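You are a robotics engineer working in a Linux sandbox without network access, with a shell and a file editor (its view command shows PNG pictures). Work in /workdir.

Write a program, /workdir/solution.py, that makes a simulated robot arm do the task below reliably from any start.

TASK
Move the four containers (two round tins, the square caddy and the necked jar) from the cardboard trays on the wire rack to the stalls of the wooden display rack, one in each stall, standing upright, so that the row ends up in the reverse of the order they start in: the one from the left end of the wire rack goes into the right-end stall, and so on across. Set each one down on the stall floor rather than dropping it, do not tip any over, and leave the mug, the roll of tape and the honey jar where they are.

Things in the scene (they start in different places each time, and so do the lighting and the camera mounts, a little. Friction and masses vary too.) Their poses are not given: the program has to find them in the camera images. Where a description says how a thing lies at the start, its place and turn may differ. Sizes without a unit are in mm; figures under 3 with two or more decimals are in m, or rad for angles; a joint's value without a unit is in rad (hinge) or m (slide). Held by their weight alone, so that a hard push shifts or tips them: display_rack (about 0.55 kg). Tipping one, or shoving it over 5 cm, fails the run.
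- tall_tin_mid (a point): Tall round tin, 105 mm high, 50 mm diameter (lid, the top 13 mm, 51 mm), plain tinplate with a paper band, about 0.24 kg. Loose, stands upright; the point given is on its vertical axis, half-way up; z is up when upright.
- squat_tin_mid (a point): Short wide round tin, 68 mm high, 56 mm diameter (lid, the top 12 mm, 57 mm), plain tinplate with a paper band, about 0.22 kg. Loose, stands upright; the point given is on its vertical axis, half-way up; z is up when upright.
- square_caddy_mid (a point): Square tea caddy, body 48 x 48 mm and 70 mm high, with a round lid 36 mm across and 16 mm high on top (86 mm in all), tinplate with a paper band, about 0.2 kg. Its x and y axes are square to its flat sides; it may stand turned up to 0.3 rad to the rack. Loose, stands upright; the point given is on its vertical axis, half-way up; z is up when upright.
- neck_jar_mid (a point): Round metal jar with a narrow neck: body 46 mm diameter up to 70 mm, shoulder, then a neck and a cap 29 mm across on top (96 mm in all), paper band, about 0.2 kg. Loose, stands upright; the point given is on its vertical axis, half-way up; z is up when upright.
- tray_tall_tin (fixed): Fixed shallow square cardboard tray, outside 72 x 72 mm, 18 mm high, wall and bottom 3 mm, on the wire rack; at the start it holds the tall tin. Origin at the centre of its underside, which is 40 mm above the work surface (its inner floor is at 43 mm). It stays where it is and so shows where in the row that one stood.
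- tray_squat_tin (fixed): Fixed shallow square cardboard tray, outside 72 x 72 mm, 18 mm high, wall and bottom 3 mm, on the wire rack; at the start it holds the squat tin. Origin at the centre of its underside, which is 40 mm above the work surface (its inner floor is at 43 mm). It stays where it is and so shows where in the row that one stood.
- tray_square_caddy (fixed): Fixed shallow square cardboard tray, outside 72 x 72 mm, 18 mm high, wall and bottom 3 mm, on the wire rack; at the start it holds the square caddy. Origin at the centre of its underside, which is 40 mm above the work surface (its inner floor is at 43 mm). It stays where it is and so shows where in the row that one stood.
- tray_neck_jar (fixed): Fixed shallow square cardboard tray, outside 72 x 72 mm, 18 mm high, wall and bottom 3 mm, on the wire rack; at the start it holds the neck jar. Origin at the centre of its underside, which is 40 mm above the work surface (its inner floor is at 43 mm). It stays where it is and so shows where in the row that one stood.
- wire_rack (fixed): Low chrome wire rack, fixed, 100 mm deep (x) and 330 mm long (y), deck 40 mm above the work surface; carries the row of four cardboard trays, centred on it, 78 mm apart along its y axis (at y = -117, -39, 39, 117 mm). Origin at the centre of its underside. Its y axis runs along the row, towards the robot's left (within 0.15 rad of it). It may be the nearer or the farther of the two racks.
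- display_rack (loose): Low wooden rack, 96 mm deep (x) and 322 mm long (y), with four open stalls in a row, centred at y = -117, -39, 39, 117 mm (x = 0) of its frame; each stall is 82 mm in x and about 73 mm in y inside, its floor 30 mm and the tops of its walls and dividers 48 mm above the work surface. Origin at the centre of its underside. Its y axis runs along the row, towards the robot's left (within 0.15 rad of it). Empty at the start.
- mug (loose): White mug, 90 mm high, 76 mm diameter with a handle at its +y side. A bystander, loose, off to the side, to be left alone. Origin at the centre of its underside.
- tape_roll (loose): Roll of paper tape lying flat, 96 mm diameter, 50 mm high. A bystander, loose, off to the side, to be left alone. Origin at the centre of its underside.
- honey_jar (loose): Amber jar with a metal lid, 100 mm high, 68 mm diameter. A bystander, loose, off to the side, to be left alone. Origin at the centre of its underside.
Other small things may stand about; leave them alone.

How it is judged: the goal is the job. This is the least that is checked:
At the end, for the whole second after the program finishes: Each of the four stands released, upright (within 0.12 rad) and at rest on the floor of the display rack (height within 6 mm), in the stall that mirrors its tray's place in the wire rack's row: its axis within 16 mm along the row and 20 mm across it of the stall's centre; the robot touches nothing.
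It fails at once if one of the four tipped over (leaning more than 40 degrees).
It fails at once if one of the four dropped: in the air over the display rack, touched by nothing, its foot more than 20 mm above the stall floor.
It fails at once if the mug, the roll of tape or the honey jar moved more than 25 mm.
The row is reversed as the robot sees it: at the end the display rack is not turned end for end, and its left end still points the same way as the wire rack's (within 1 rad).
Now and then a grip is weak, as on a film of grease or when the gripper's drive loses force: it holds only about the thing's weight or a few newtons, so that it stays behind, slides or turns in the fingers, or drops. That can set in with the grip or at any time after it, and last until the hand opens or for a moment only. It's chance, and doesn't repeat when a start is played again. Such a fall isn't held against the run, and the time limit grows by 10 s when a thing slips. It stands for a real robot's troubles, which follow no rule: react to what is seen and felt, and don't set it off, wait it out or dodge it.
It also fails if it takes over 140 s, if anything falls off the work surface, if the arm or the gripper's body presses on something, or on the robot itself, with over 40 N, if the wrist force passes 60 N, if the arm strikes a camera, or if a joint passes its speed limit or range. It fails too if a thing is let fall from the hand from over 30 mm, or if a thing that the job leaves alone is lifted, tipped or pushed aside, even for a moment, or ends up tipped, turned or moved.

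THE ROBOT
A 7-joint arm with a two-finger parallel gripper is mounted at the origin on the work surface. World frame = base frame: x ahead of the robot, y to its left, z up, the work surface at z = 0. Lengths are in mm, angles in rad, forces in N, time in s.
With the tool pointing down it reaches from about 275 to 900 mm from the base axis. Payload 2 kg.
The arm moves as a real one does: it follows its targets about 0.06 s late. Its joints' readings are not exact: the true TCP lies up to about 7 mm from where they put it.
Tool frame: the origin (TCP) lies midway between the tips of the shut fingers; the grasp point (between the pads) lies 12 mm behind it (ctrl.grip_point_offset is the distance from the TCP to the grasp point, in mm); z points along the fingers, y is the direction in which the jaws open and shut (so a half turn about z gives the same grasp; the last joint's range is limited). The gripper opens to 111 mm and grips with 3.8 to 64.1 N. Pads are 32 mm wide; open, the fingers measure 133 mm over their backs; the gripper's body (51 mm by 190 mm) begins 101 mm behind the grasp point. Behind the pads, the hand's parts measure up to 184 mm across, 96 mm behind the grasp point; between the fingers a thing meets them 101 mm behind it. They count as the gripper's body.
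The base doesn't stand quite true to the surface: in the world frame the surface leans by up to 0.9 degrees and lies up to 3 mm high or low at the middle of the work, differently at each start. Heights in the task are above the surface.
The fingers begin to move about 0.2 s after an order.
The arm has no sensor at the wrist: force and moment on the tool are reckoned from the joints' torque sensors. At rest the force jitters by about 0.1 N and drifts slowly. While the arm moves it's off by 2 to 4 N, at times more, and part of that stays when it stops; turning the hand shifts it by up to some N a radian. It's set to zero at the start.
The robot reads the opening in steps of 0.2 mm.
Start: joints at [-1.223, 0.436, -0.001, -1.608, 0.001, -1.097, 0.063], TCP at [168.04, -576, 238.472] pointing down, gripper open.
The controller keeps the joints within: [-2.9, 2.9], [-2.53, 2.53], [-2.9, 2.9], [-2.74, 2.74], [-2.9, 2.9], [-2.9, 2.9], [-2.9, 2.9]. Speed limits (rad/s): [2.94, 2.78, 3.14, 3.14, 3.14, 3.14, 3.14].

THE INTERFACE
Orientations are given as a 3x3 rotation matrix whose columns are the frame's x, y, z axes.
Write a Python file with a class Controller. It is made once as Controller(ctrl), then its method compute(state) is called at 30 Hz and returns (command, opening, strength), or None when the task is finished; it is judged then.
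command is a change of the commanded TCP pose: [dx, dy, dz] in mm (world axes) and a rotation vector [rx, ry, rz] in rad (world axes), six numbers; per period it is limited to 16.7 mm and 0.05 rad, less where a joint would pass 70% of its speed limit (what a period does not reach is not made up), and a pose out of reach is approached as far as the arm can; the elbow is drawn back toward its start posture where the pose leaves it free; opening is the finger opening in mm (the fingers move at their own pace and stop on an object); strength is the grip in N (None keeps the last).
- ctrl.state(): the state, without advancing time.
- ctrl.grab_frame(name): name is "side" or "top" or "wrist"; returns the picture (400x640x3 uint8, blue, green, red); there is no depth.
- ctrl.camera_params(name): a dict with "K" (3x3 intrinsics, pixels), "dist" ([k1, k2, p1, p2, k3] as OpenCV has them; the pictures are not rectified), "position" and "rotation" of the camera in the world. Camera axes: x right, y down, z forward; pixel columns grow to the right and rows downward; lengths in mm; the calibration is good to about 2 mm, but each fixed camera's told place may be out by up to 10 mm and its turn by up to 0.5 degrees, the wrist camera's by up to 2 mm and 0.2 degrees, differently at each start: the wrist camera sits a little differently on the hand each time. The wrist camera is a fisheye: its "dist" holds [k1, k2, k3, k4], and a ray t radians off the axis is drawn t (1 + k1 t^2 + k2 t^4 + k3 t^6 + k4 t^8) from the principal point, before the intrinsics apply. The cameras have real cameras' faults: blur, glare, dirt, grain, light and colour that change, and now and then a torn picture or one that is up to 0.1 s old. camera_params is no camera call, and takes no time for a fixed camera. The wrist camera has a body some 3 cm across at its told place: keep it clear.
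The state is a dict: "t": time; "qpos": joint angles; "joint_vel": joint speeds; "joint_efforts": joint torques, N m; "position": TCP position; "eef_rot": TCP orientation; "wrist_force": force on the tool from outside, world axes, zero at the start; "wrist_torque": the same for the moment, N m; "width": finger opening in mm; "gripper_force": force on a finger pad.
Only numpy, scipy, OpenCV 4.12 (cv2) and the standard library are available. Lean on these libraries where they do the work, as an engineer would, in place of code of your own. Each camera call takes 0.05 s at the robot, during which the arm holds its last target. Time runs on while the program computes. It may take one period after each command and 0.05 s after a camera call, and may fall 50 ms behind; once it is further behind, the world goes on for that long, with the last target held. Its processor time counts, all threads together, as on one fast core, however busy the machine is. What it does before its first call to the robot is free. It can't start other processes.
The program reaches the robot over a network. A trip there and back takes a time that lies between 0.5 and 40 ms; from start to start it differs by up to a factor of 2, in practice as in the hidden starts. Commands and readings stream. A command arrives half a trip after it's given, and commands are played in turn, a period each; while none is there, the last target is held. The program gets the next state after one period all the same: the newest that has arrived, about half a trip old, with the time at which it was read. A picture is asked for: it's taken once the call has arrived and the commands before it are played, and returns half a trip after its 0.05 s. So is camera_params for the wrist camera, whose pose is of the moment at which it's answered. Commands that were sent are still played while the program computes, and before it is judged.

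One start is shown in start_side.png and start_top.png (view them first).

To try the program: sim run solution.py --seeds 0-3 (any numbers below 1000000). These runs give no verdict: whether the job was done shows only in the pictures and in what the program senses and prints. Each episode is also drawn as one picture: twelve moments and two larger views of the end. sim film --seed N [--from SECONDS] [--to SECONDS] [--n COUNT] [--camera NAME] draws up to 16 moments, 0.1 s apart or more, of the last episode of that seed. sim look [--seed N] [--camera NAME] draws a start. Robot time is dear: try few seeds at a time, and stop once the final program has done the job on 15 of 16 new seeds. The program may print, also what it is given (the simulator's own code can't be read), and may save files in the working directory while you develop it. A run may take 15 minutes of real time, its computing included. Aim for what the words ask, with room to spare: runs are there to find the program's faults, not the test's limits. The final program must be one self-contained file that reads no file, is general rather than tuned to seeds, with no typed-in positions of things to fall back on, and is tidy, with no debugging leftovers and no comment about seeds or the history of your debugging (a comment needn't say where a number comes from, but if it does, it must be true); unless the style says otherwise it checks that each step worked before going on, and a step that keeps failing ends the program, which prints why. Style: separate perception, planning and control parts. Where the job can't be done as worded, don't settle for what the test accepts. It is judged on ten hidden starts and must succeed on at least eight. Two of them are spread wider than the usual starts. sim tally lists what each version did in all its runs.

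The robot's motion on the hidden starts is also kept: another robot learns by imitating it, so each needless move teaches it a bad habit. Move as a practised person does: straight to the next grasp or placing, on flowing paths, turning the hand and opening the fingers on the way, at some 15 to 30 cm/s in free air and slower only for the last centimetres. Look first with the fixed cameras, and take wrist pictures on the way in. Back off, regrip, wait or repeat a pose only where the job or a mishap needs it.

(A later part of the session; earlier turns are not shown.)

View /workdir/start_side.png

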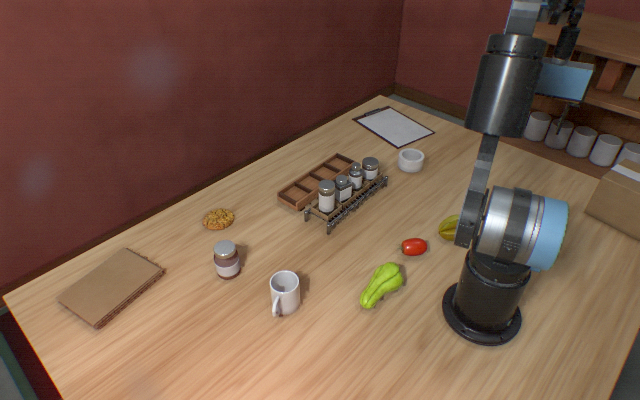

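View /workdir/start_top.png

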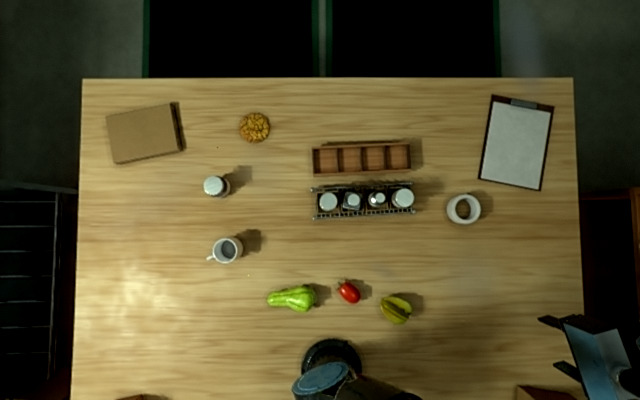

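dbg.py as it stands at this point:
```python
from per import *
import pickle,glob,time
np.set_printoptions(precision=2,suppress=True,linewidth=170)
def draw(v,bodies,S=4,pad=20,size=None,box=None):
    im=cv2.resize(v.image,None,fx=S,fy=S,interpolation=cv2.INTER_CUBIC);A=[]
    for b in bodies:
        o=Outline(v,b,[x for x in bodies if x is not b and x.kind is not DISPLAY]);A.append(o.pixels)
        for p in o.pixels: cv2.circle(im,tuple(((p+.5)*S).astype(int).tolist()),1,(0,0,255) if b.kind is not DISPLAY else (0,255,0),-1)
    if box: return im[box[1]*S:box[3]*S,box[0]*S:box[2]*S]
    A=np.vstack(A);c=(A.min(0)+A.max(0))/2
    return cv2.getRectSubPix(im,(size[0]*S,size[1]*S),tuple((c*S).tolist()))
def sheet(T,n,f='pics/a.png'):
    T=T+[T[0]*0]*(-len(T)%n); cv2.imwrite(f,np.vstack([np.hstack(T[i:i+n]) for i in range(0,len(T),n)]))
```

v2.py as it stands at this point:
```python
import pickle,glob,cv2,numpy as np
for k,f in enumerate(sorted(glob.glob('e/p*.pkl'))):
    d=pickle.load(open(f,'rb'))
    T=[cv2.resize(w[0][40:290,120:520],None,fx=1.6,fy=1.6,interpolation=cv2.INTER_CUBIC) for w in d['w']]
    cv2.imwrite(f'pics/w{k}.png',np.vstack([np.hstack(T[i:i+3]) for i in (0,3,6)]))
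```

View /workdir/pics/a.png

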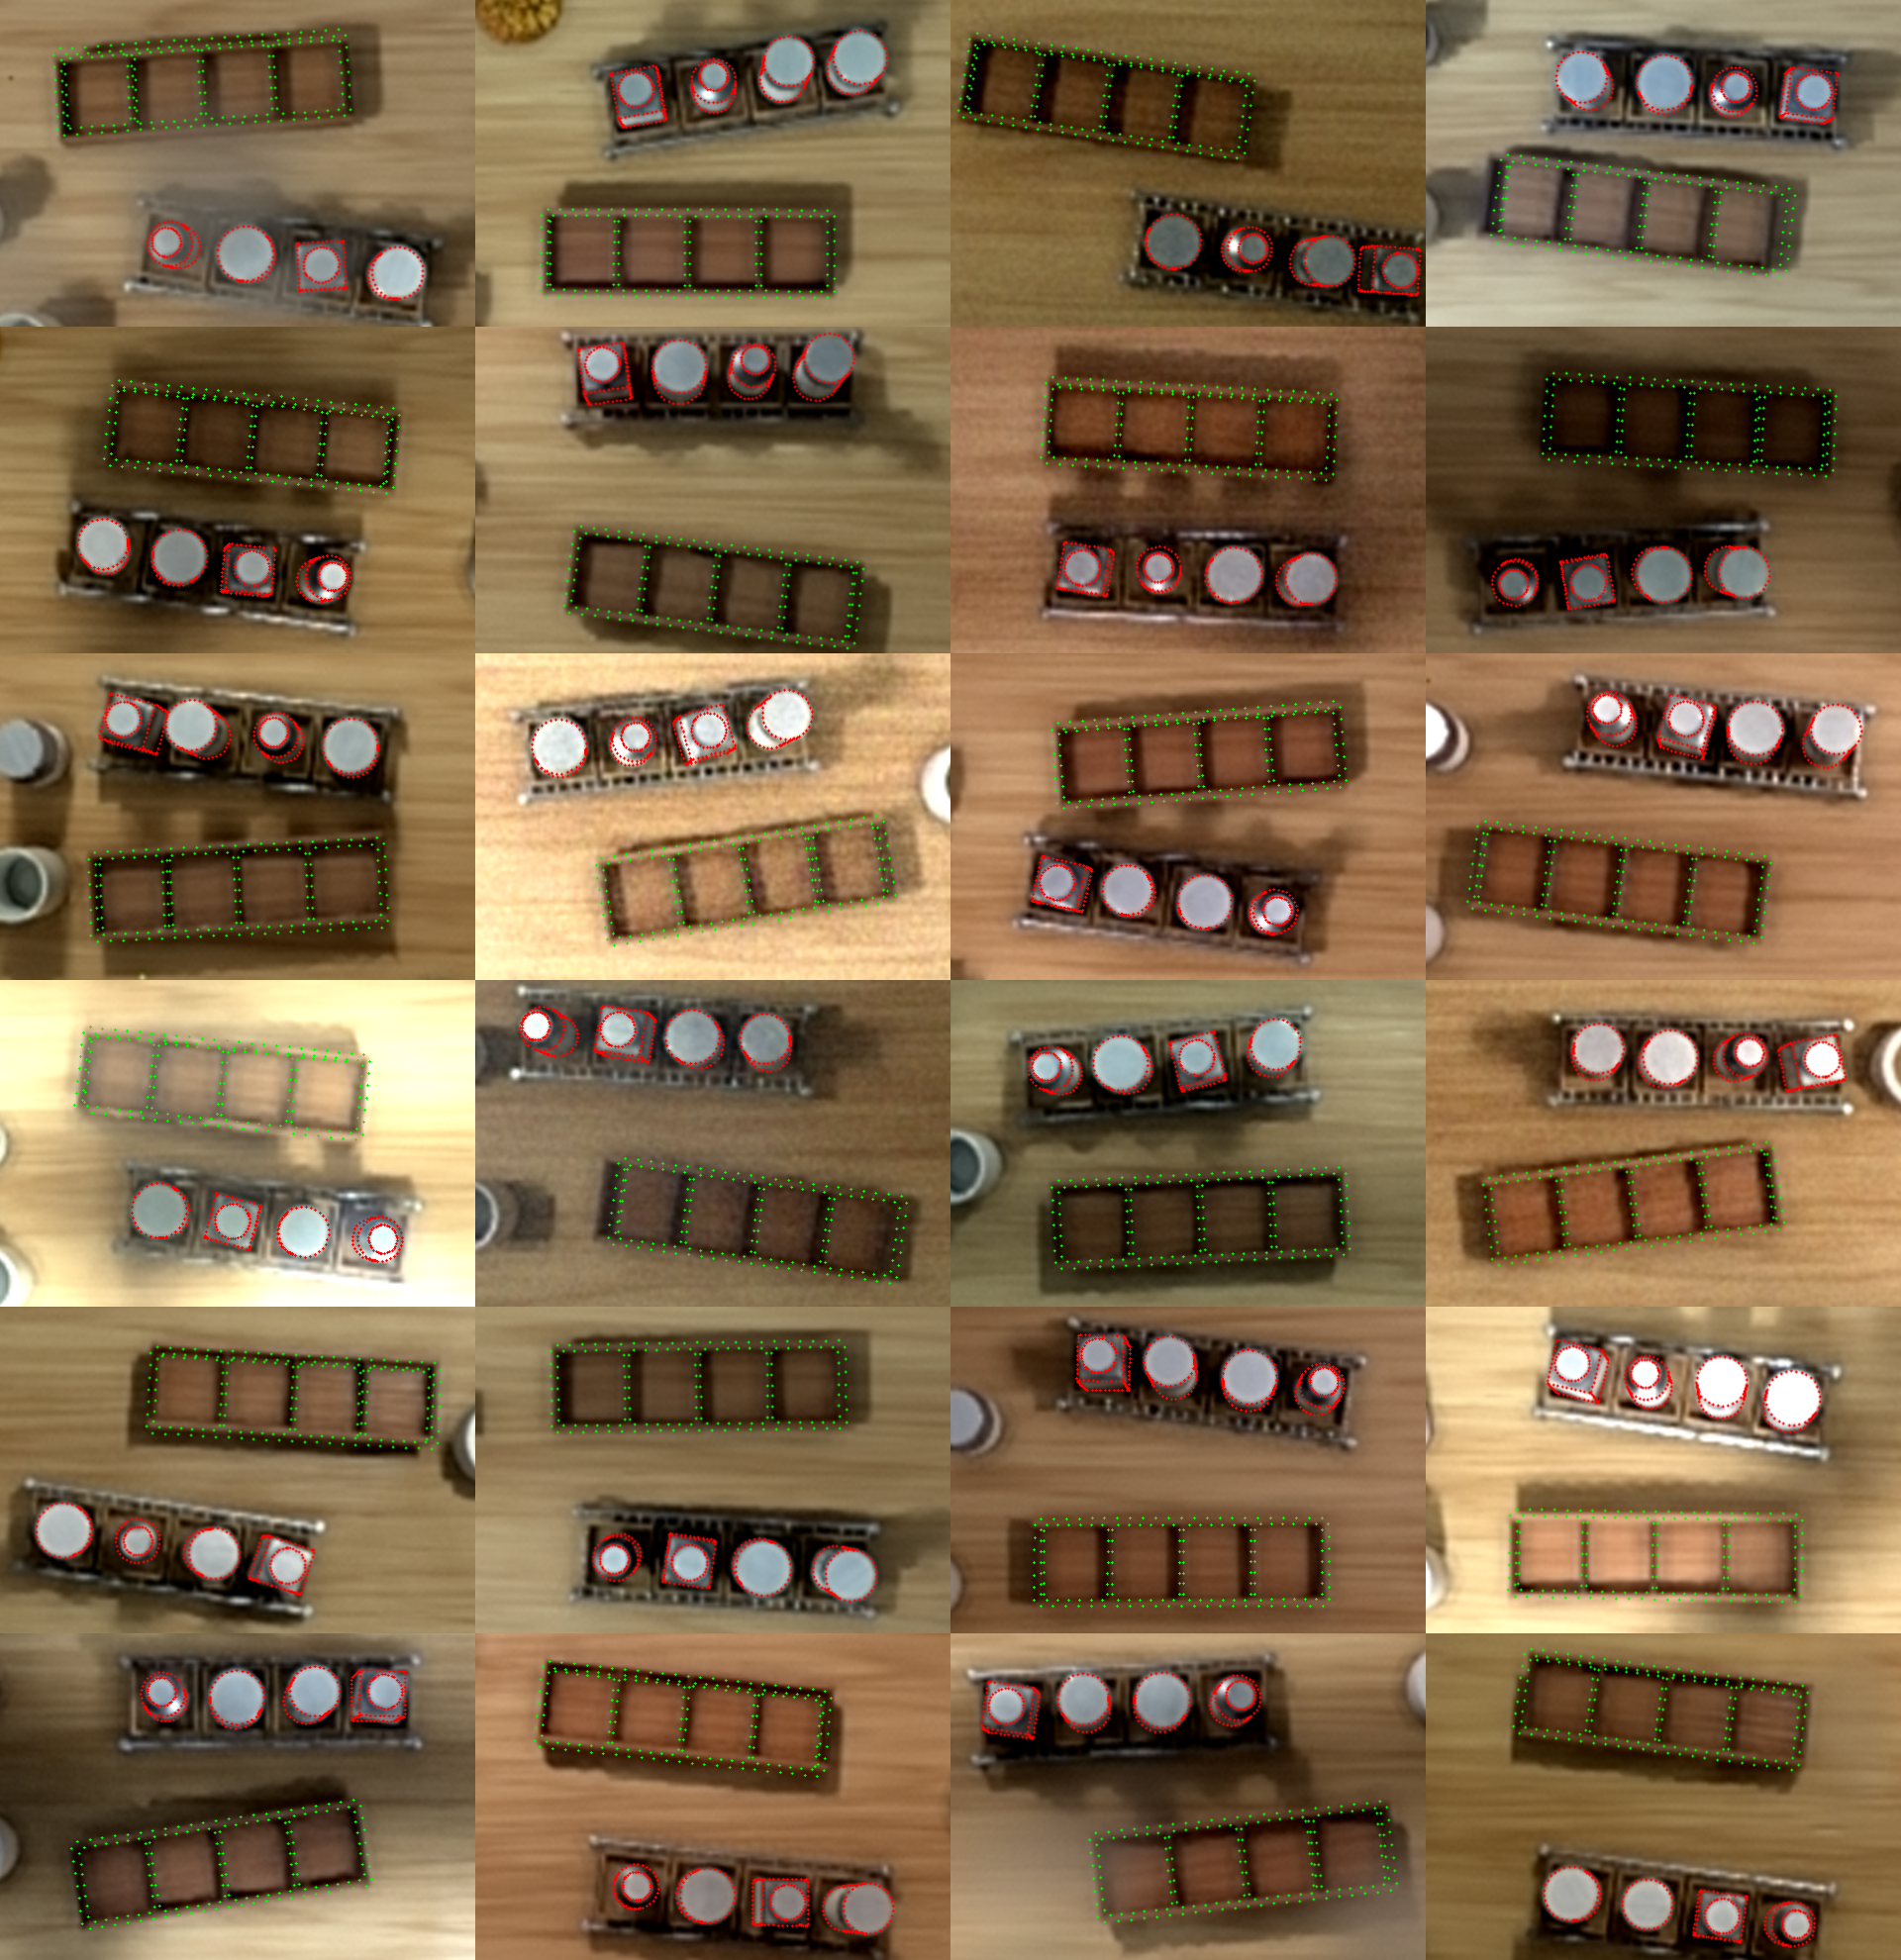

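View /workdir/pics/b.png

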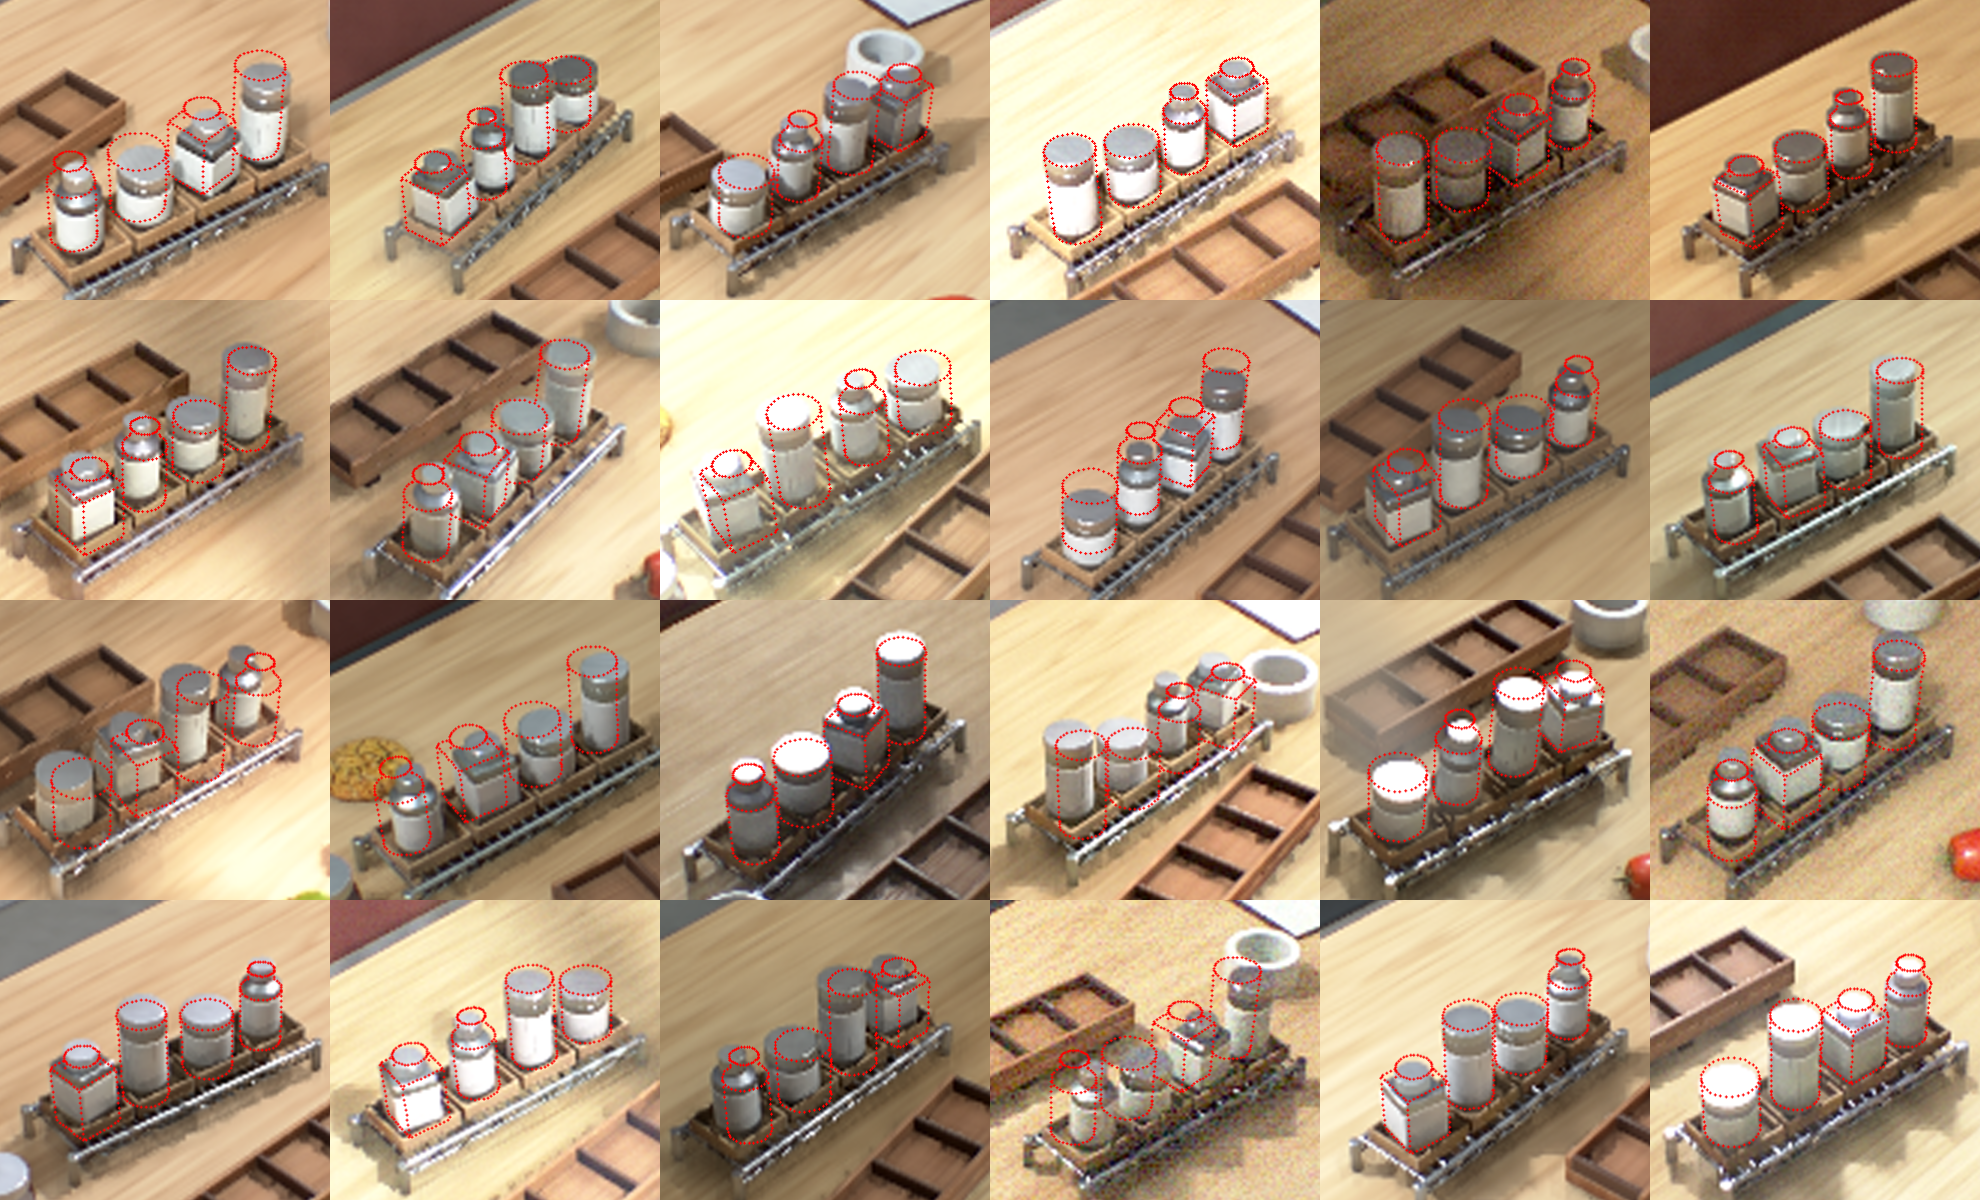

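```bash
cd /workdir; cat > probe3.py <<'E'

import pickle,time
def hand(yaw):
    c,s=np.cos(yaw),np.sin(yaw)
    return np.array([[c,s,0],[s,-c,0],[0,0,-1.]])
class Controller:
    def __init__(s,c):
        s.c=c; s.out={n:(c.grab_frame(n),c.camera_params(n)) for n in('top','side')}; s.out['w']=[]
        top=View(*s.out['top'])
        s.d=find_rack(top,display_template,45,1)[0]; s.w=find_rack(top,wire_template,115,0)[0]
        st=c.state(); s.p=st['position'].copy(); s.yaw=np.arctan2(st['eef_rot'][1,0],st['eef_rot'][0,0]); s.g=s.run(); s.o=111
    def go(s,p,yaw,T):
        p0,y0=s.p.copy(),s.yaw; n=int(T*30)
        for i in range(1,n+1):
            u=i/n;u=u*u*(3-2*u); q=p0+(np.array(p)-p0)*u;y=y0+(yaw-y0)*u
            cmd=np.r_[q-s.p,0,0,y-s.yaw]; s.p,s.yaw=q,y
            yield cmd,s.o,30
        for i in range(3): yield np.zeros(6),s.o,30
        s.out['w'].append((s.c.grab_frame('wrist'),s.c.camera_params('wrist'),s.st))
    def run(s):
        y=s.w.yaw-np.pi/2
        yield from s.go(s.w.world([0,117,180]),y,3)
        yield from s.go(s.w.world([0,117,85]),y,.7)
        yield from s.go(s.w.world([0,117,170]),y,.5)
        y=s.d.yaw-np.pi/2
        yield from s.go(s.d.world([0,-39,170]),y,1.3)
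        yield from s.go(s.d.world([0,-39,70]),y,.7)
        yield from s.go(s.d.world([0,117,70]),y,.7)
        pickle.dump(s.out,open('f/p%d.pkl'%time.time_ns(),'wb'))
    def compute(s,st):
        s.st=st; return next(s.g,None)
E
mkdir -p f; cat per.py probe3.py > p3.py; sim run p3.py --seeds 2-13 | grep -v drawn; cat > v2.py <<'E'
from dbg import *
T=[]
for f in sorted(glob.glob('f/p*.pkl')):
    d=pickle.load(open(f,'rb')); top=View(*d['top'])
    dp,s1=find_rack(top,display_template,45,1)
    for v in [top]+[View(*d['w'][i][:2]) for i in (1,5)]:
        X,Y=np.meshgrid(np.arange(75,-75,-1.25),np.arange(200,-200,-1.25),indexing='ij')
        im=cv2.remap(v.image,v.project(dp.world(np.dstack([X,Y,X*0+48]))).astype('f4'),None,cv2.INTER_CUBIC)
        c=np.log(cv2.GaussianBlur(im.astype('f4'),(0,0),1)+8); c=c[...,2]-c[...,1]; c=np.clip(90+(c-np.median(c[:10]))*450,0,255).astype('u1')
        T+=[cv2.normalize(im,None,0,255,cv2.NORM_MINMAX),cv2.merge([c]*3)]
sheet(T,6)
E
python3 v2.py
```

View /workdir/pics/a.png

```text
seed 2: ran (9.75 s, 0.1 s of it while the program computed)
  peaks (forces smoothed over 0.04 s; joint_speed as a share of its limit): {'wrist_N': 2.09, 'joint_speed': 0.31}
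seed 3: ran (9.62 s, 0.09 s of it while the program computed)
  peaks (forces smoothed over 0.04 s; joint_speed as a share of its limit): {'wrist_N': 2.17, 'joint_speed': 0.34}
seed 4: ran (9.64 s, 0.11 s of it while the program computed)
  peaks (forces smoothed over 0.04 s; joint_speed as a share of its limit): {'wrist_N': 2.11, 'joint_speed': 0.36}
seed 5: ran (9.6 s, 0.11 s of it while the program computed)
  peaks (forces smoothed over 0.04 s; joint_speed as a share of its limit): {'wrist_N': 2.11, 'joint_speed': 0.37}
seed 6: ran (9.56 s, 0.09 s of it while the program computed)
  peaks (forces smoothed over 0.04 s; joint_speed as a share of its limit): {'wrist_N': 2.11, 'joint_speed': 0.36}
seed 7: ran (9.74 s, 0.13 s of it while the program computed)
  peaks (forces smoothed over 0.04 s; joint_speed as a share of its limit): {'wrist_N': 2.15, 'joint_speed': 0.46}
seed 8: ran (9.64 s, 0.08 s of it while the program computed)
  peaks (forces smoothed over 0.04 s; joint_speed as a share of its limit): {'wrist_N': 2.08, 'joint_speed': 0.34}
seed 9: ran (9.71 s, 0.08 s of it while the program computed)
  peaks (forces smoothed over 0.04 s; joint_speed as a share of its limit): {'wrist_N': 2.11, 'joint_speed': 0.32}
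seed 10: ran (9.63 s, 0.09 s of it while the program computed)
  peaks (forces smoothed over 0.04 s; joint_speed as a share of its limit): {'wrist_N': 2.13, 'joint_speed': 0.4}
seed 11: ran (9.67 s, 0.08 s of it while the program computed)
  peaks (forces smoothed over 0.04 s; joint_speed as a share of its limit): {'wrist_N': 2.13, 'joint_speed': 0.4}
seed 12: ran (9.63 s, 0.09 s of it while the program computed)
  peaks (forces smoothed over 0.04 s; joint_speed as a share of its limit): {'wrist_N': 2.16, 'joint_speed': 0.38}
seed 13: ran (9.63 s, 0.1 s of it while the program computed)
  peaks (forces smoothed over 0.04 s; joint_speed as a share of its limit): {'wrist_N': 2.15, 'joint_speed': 0.45}
12 run
```

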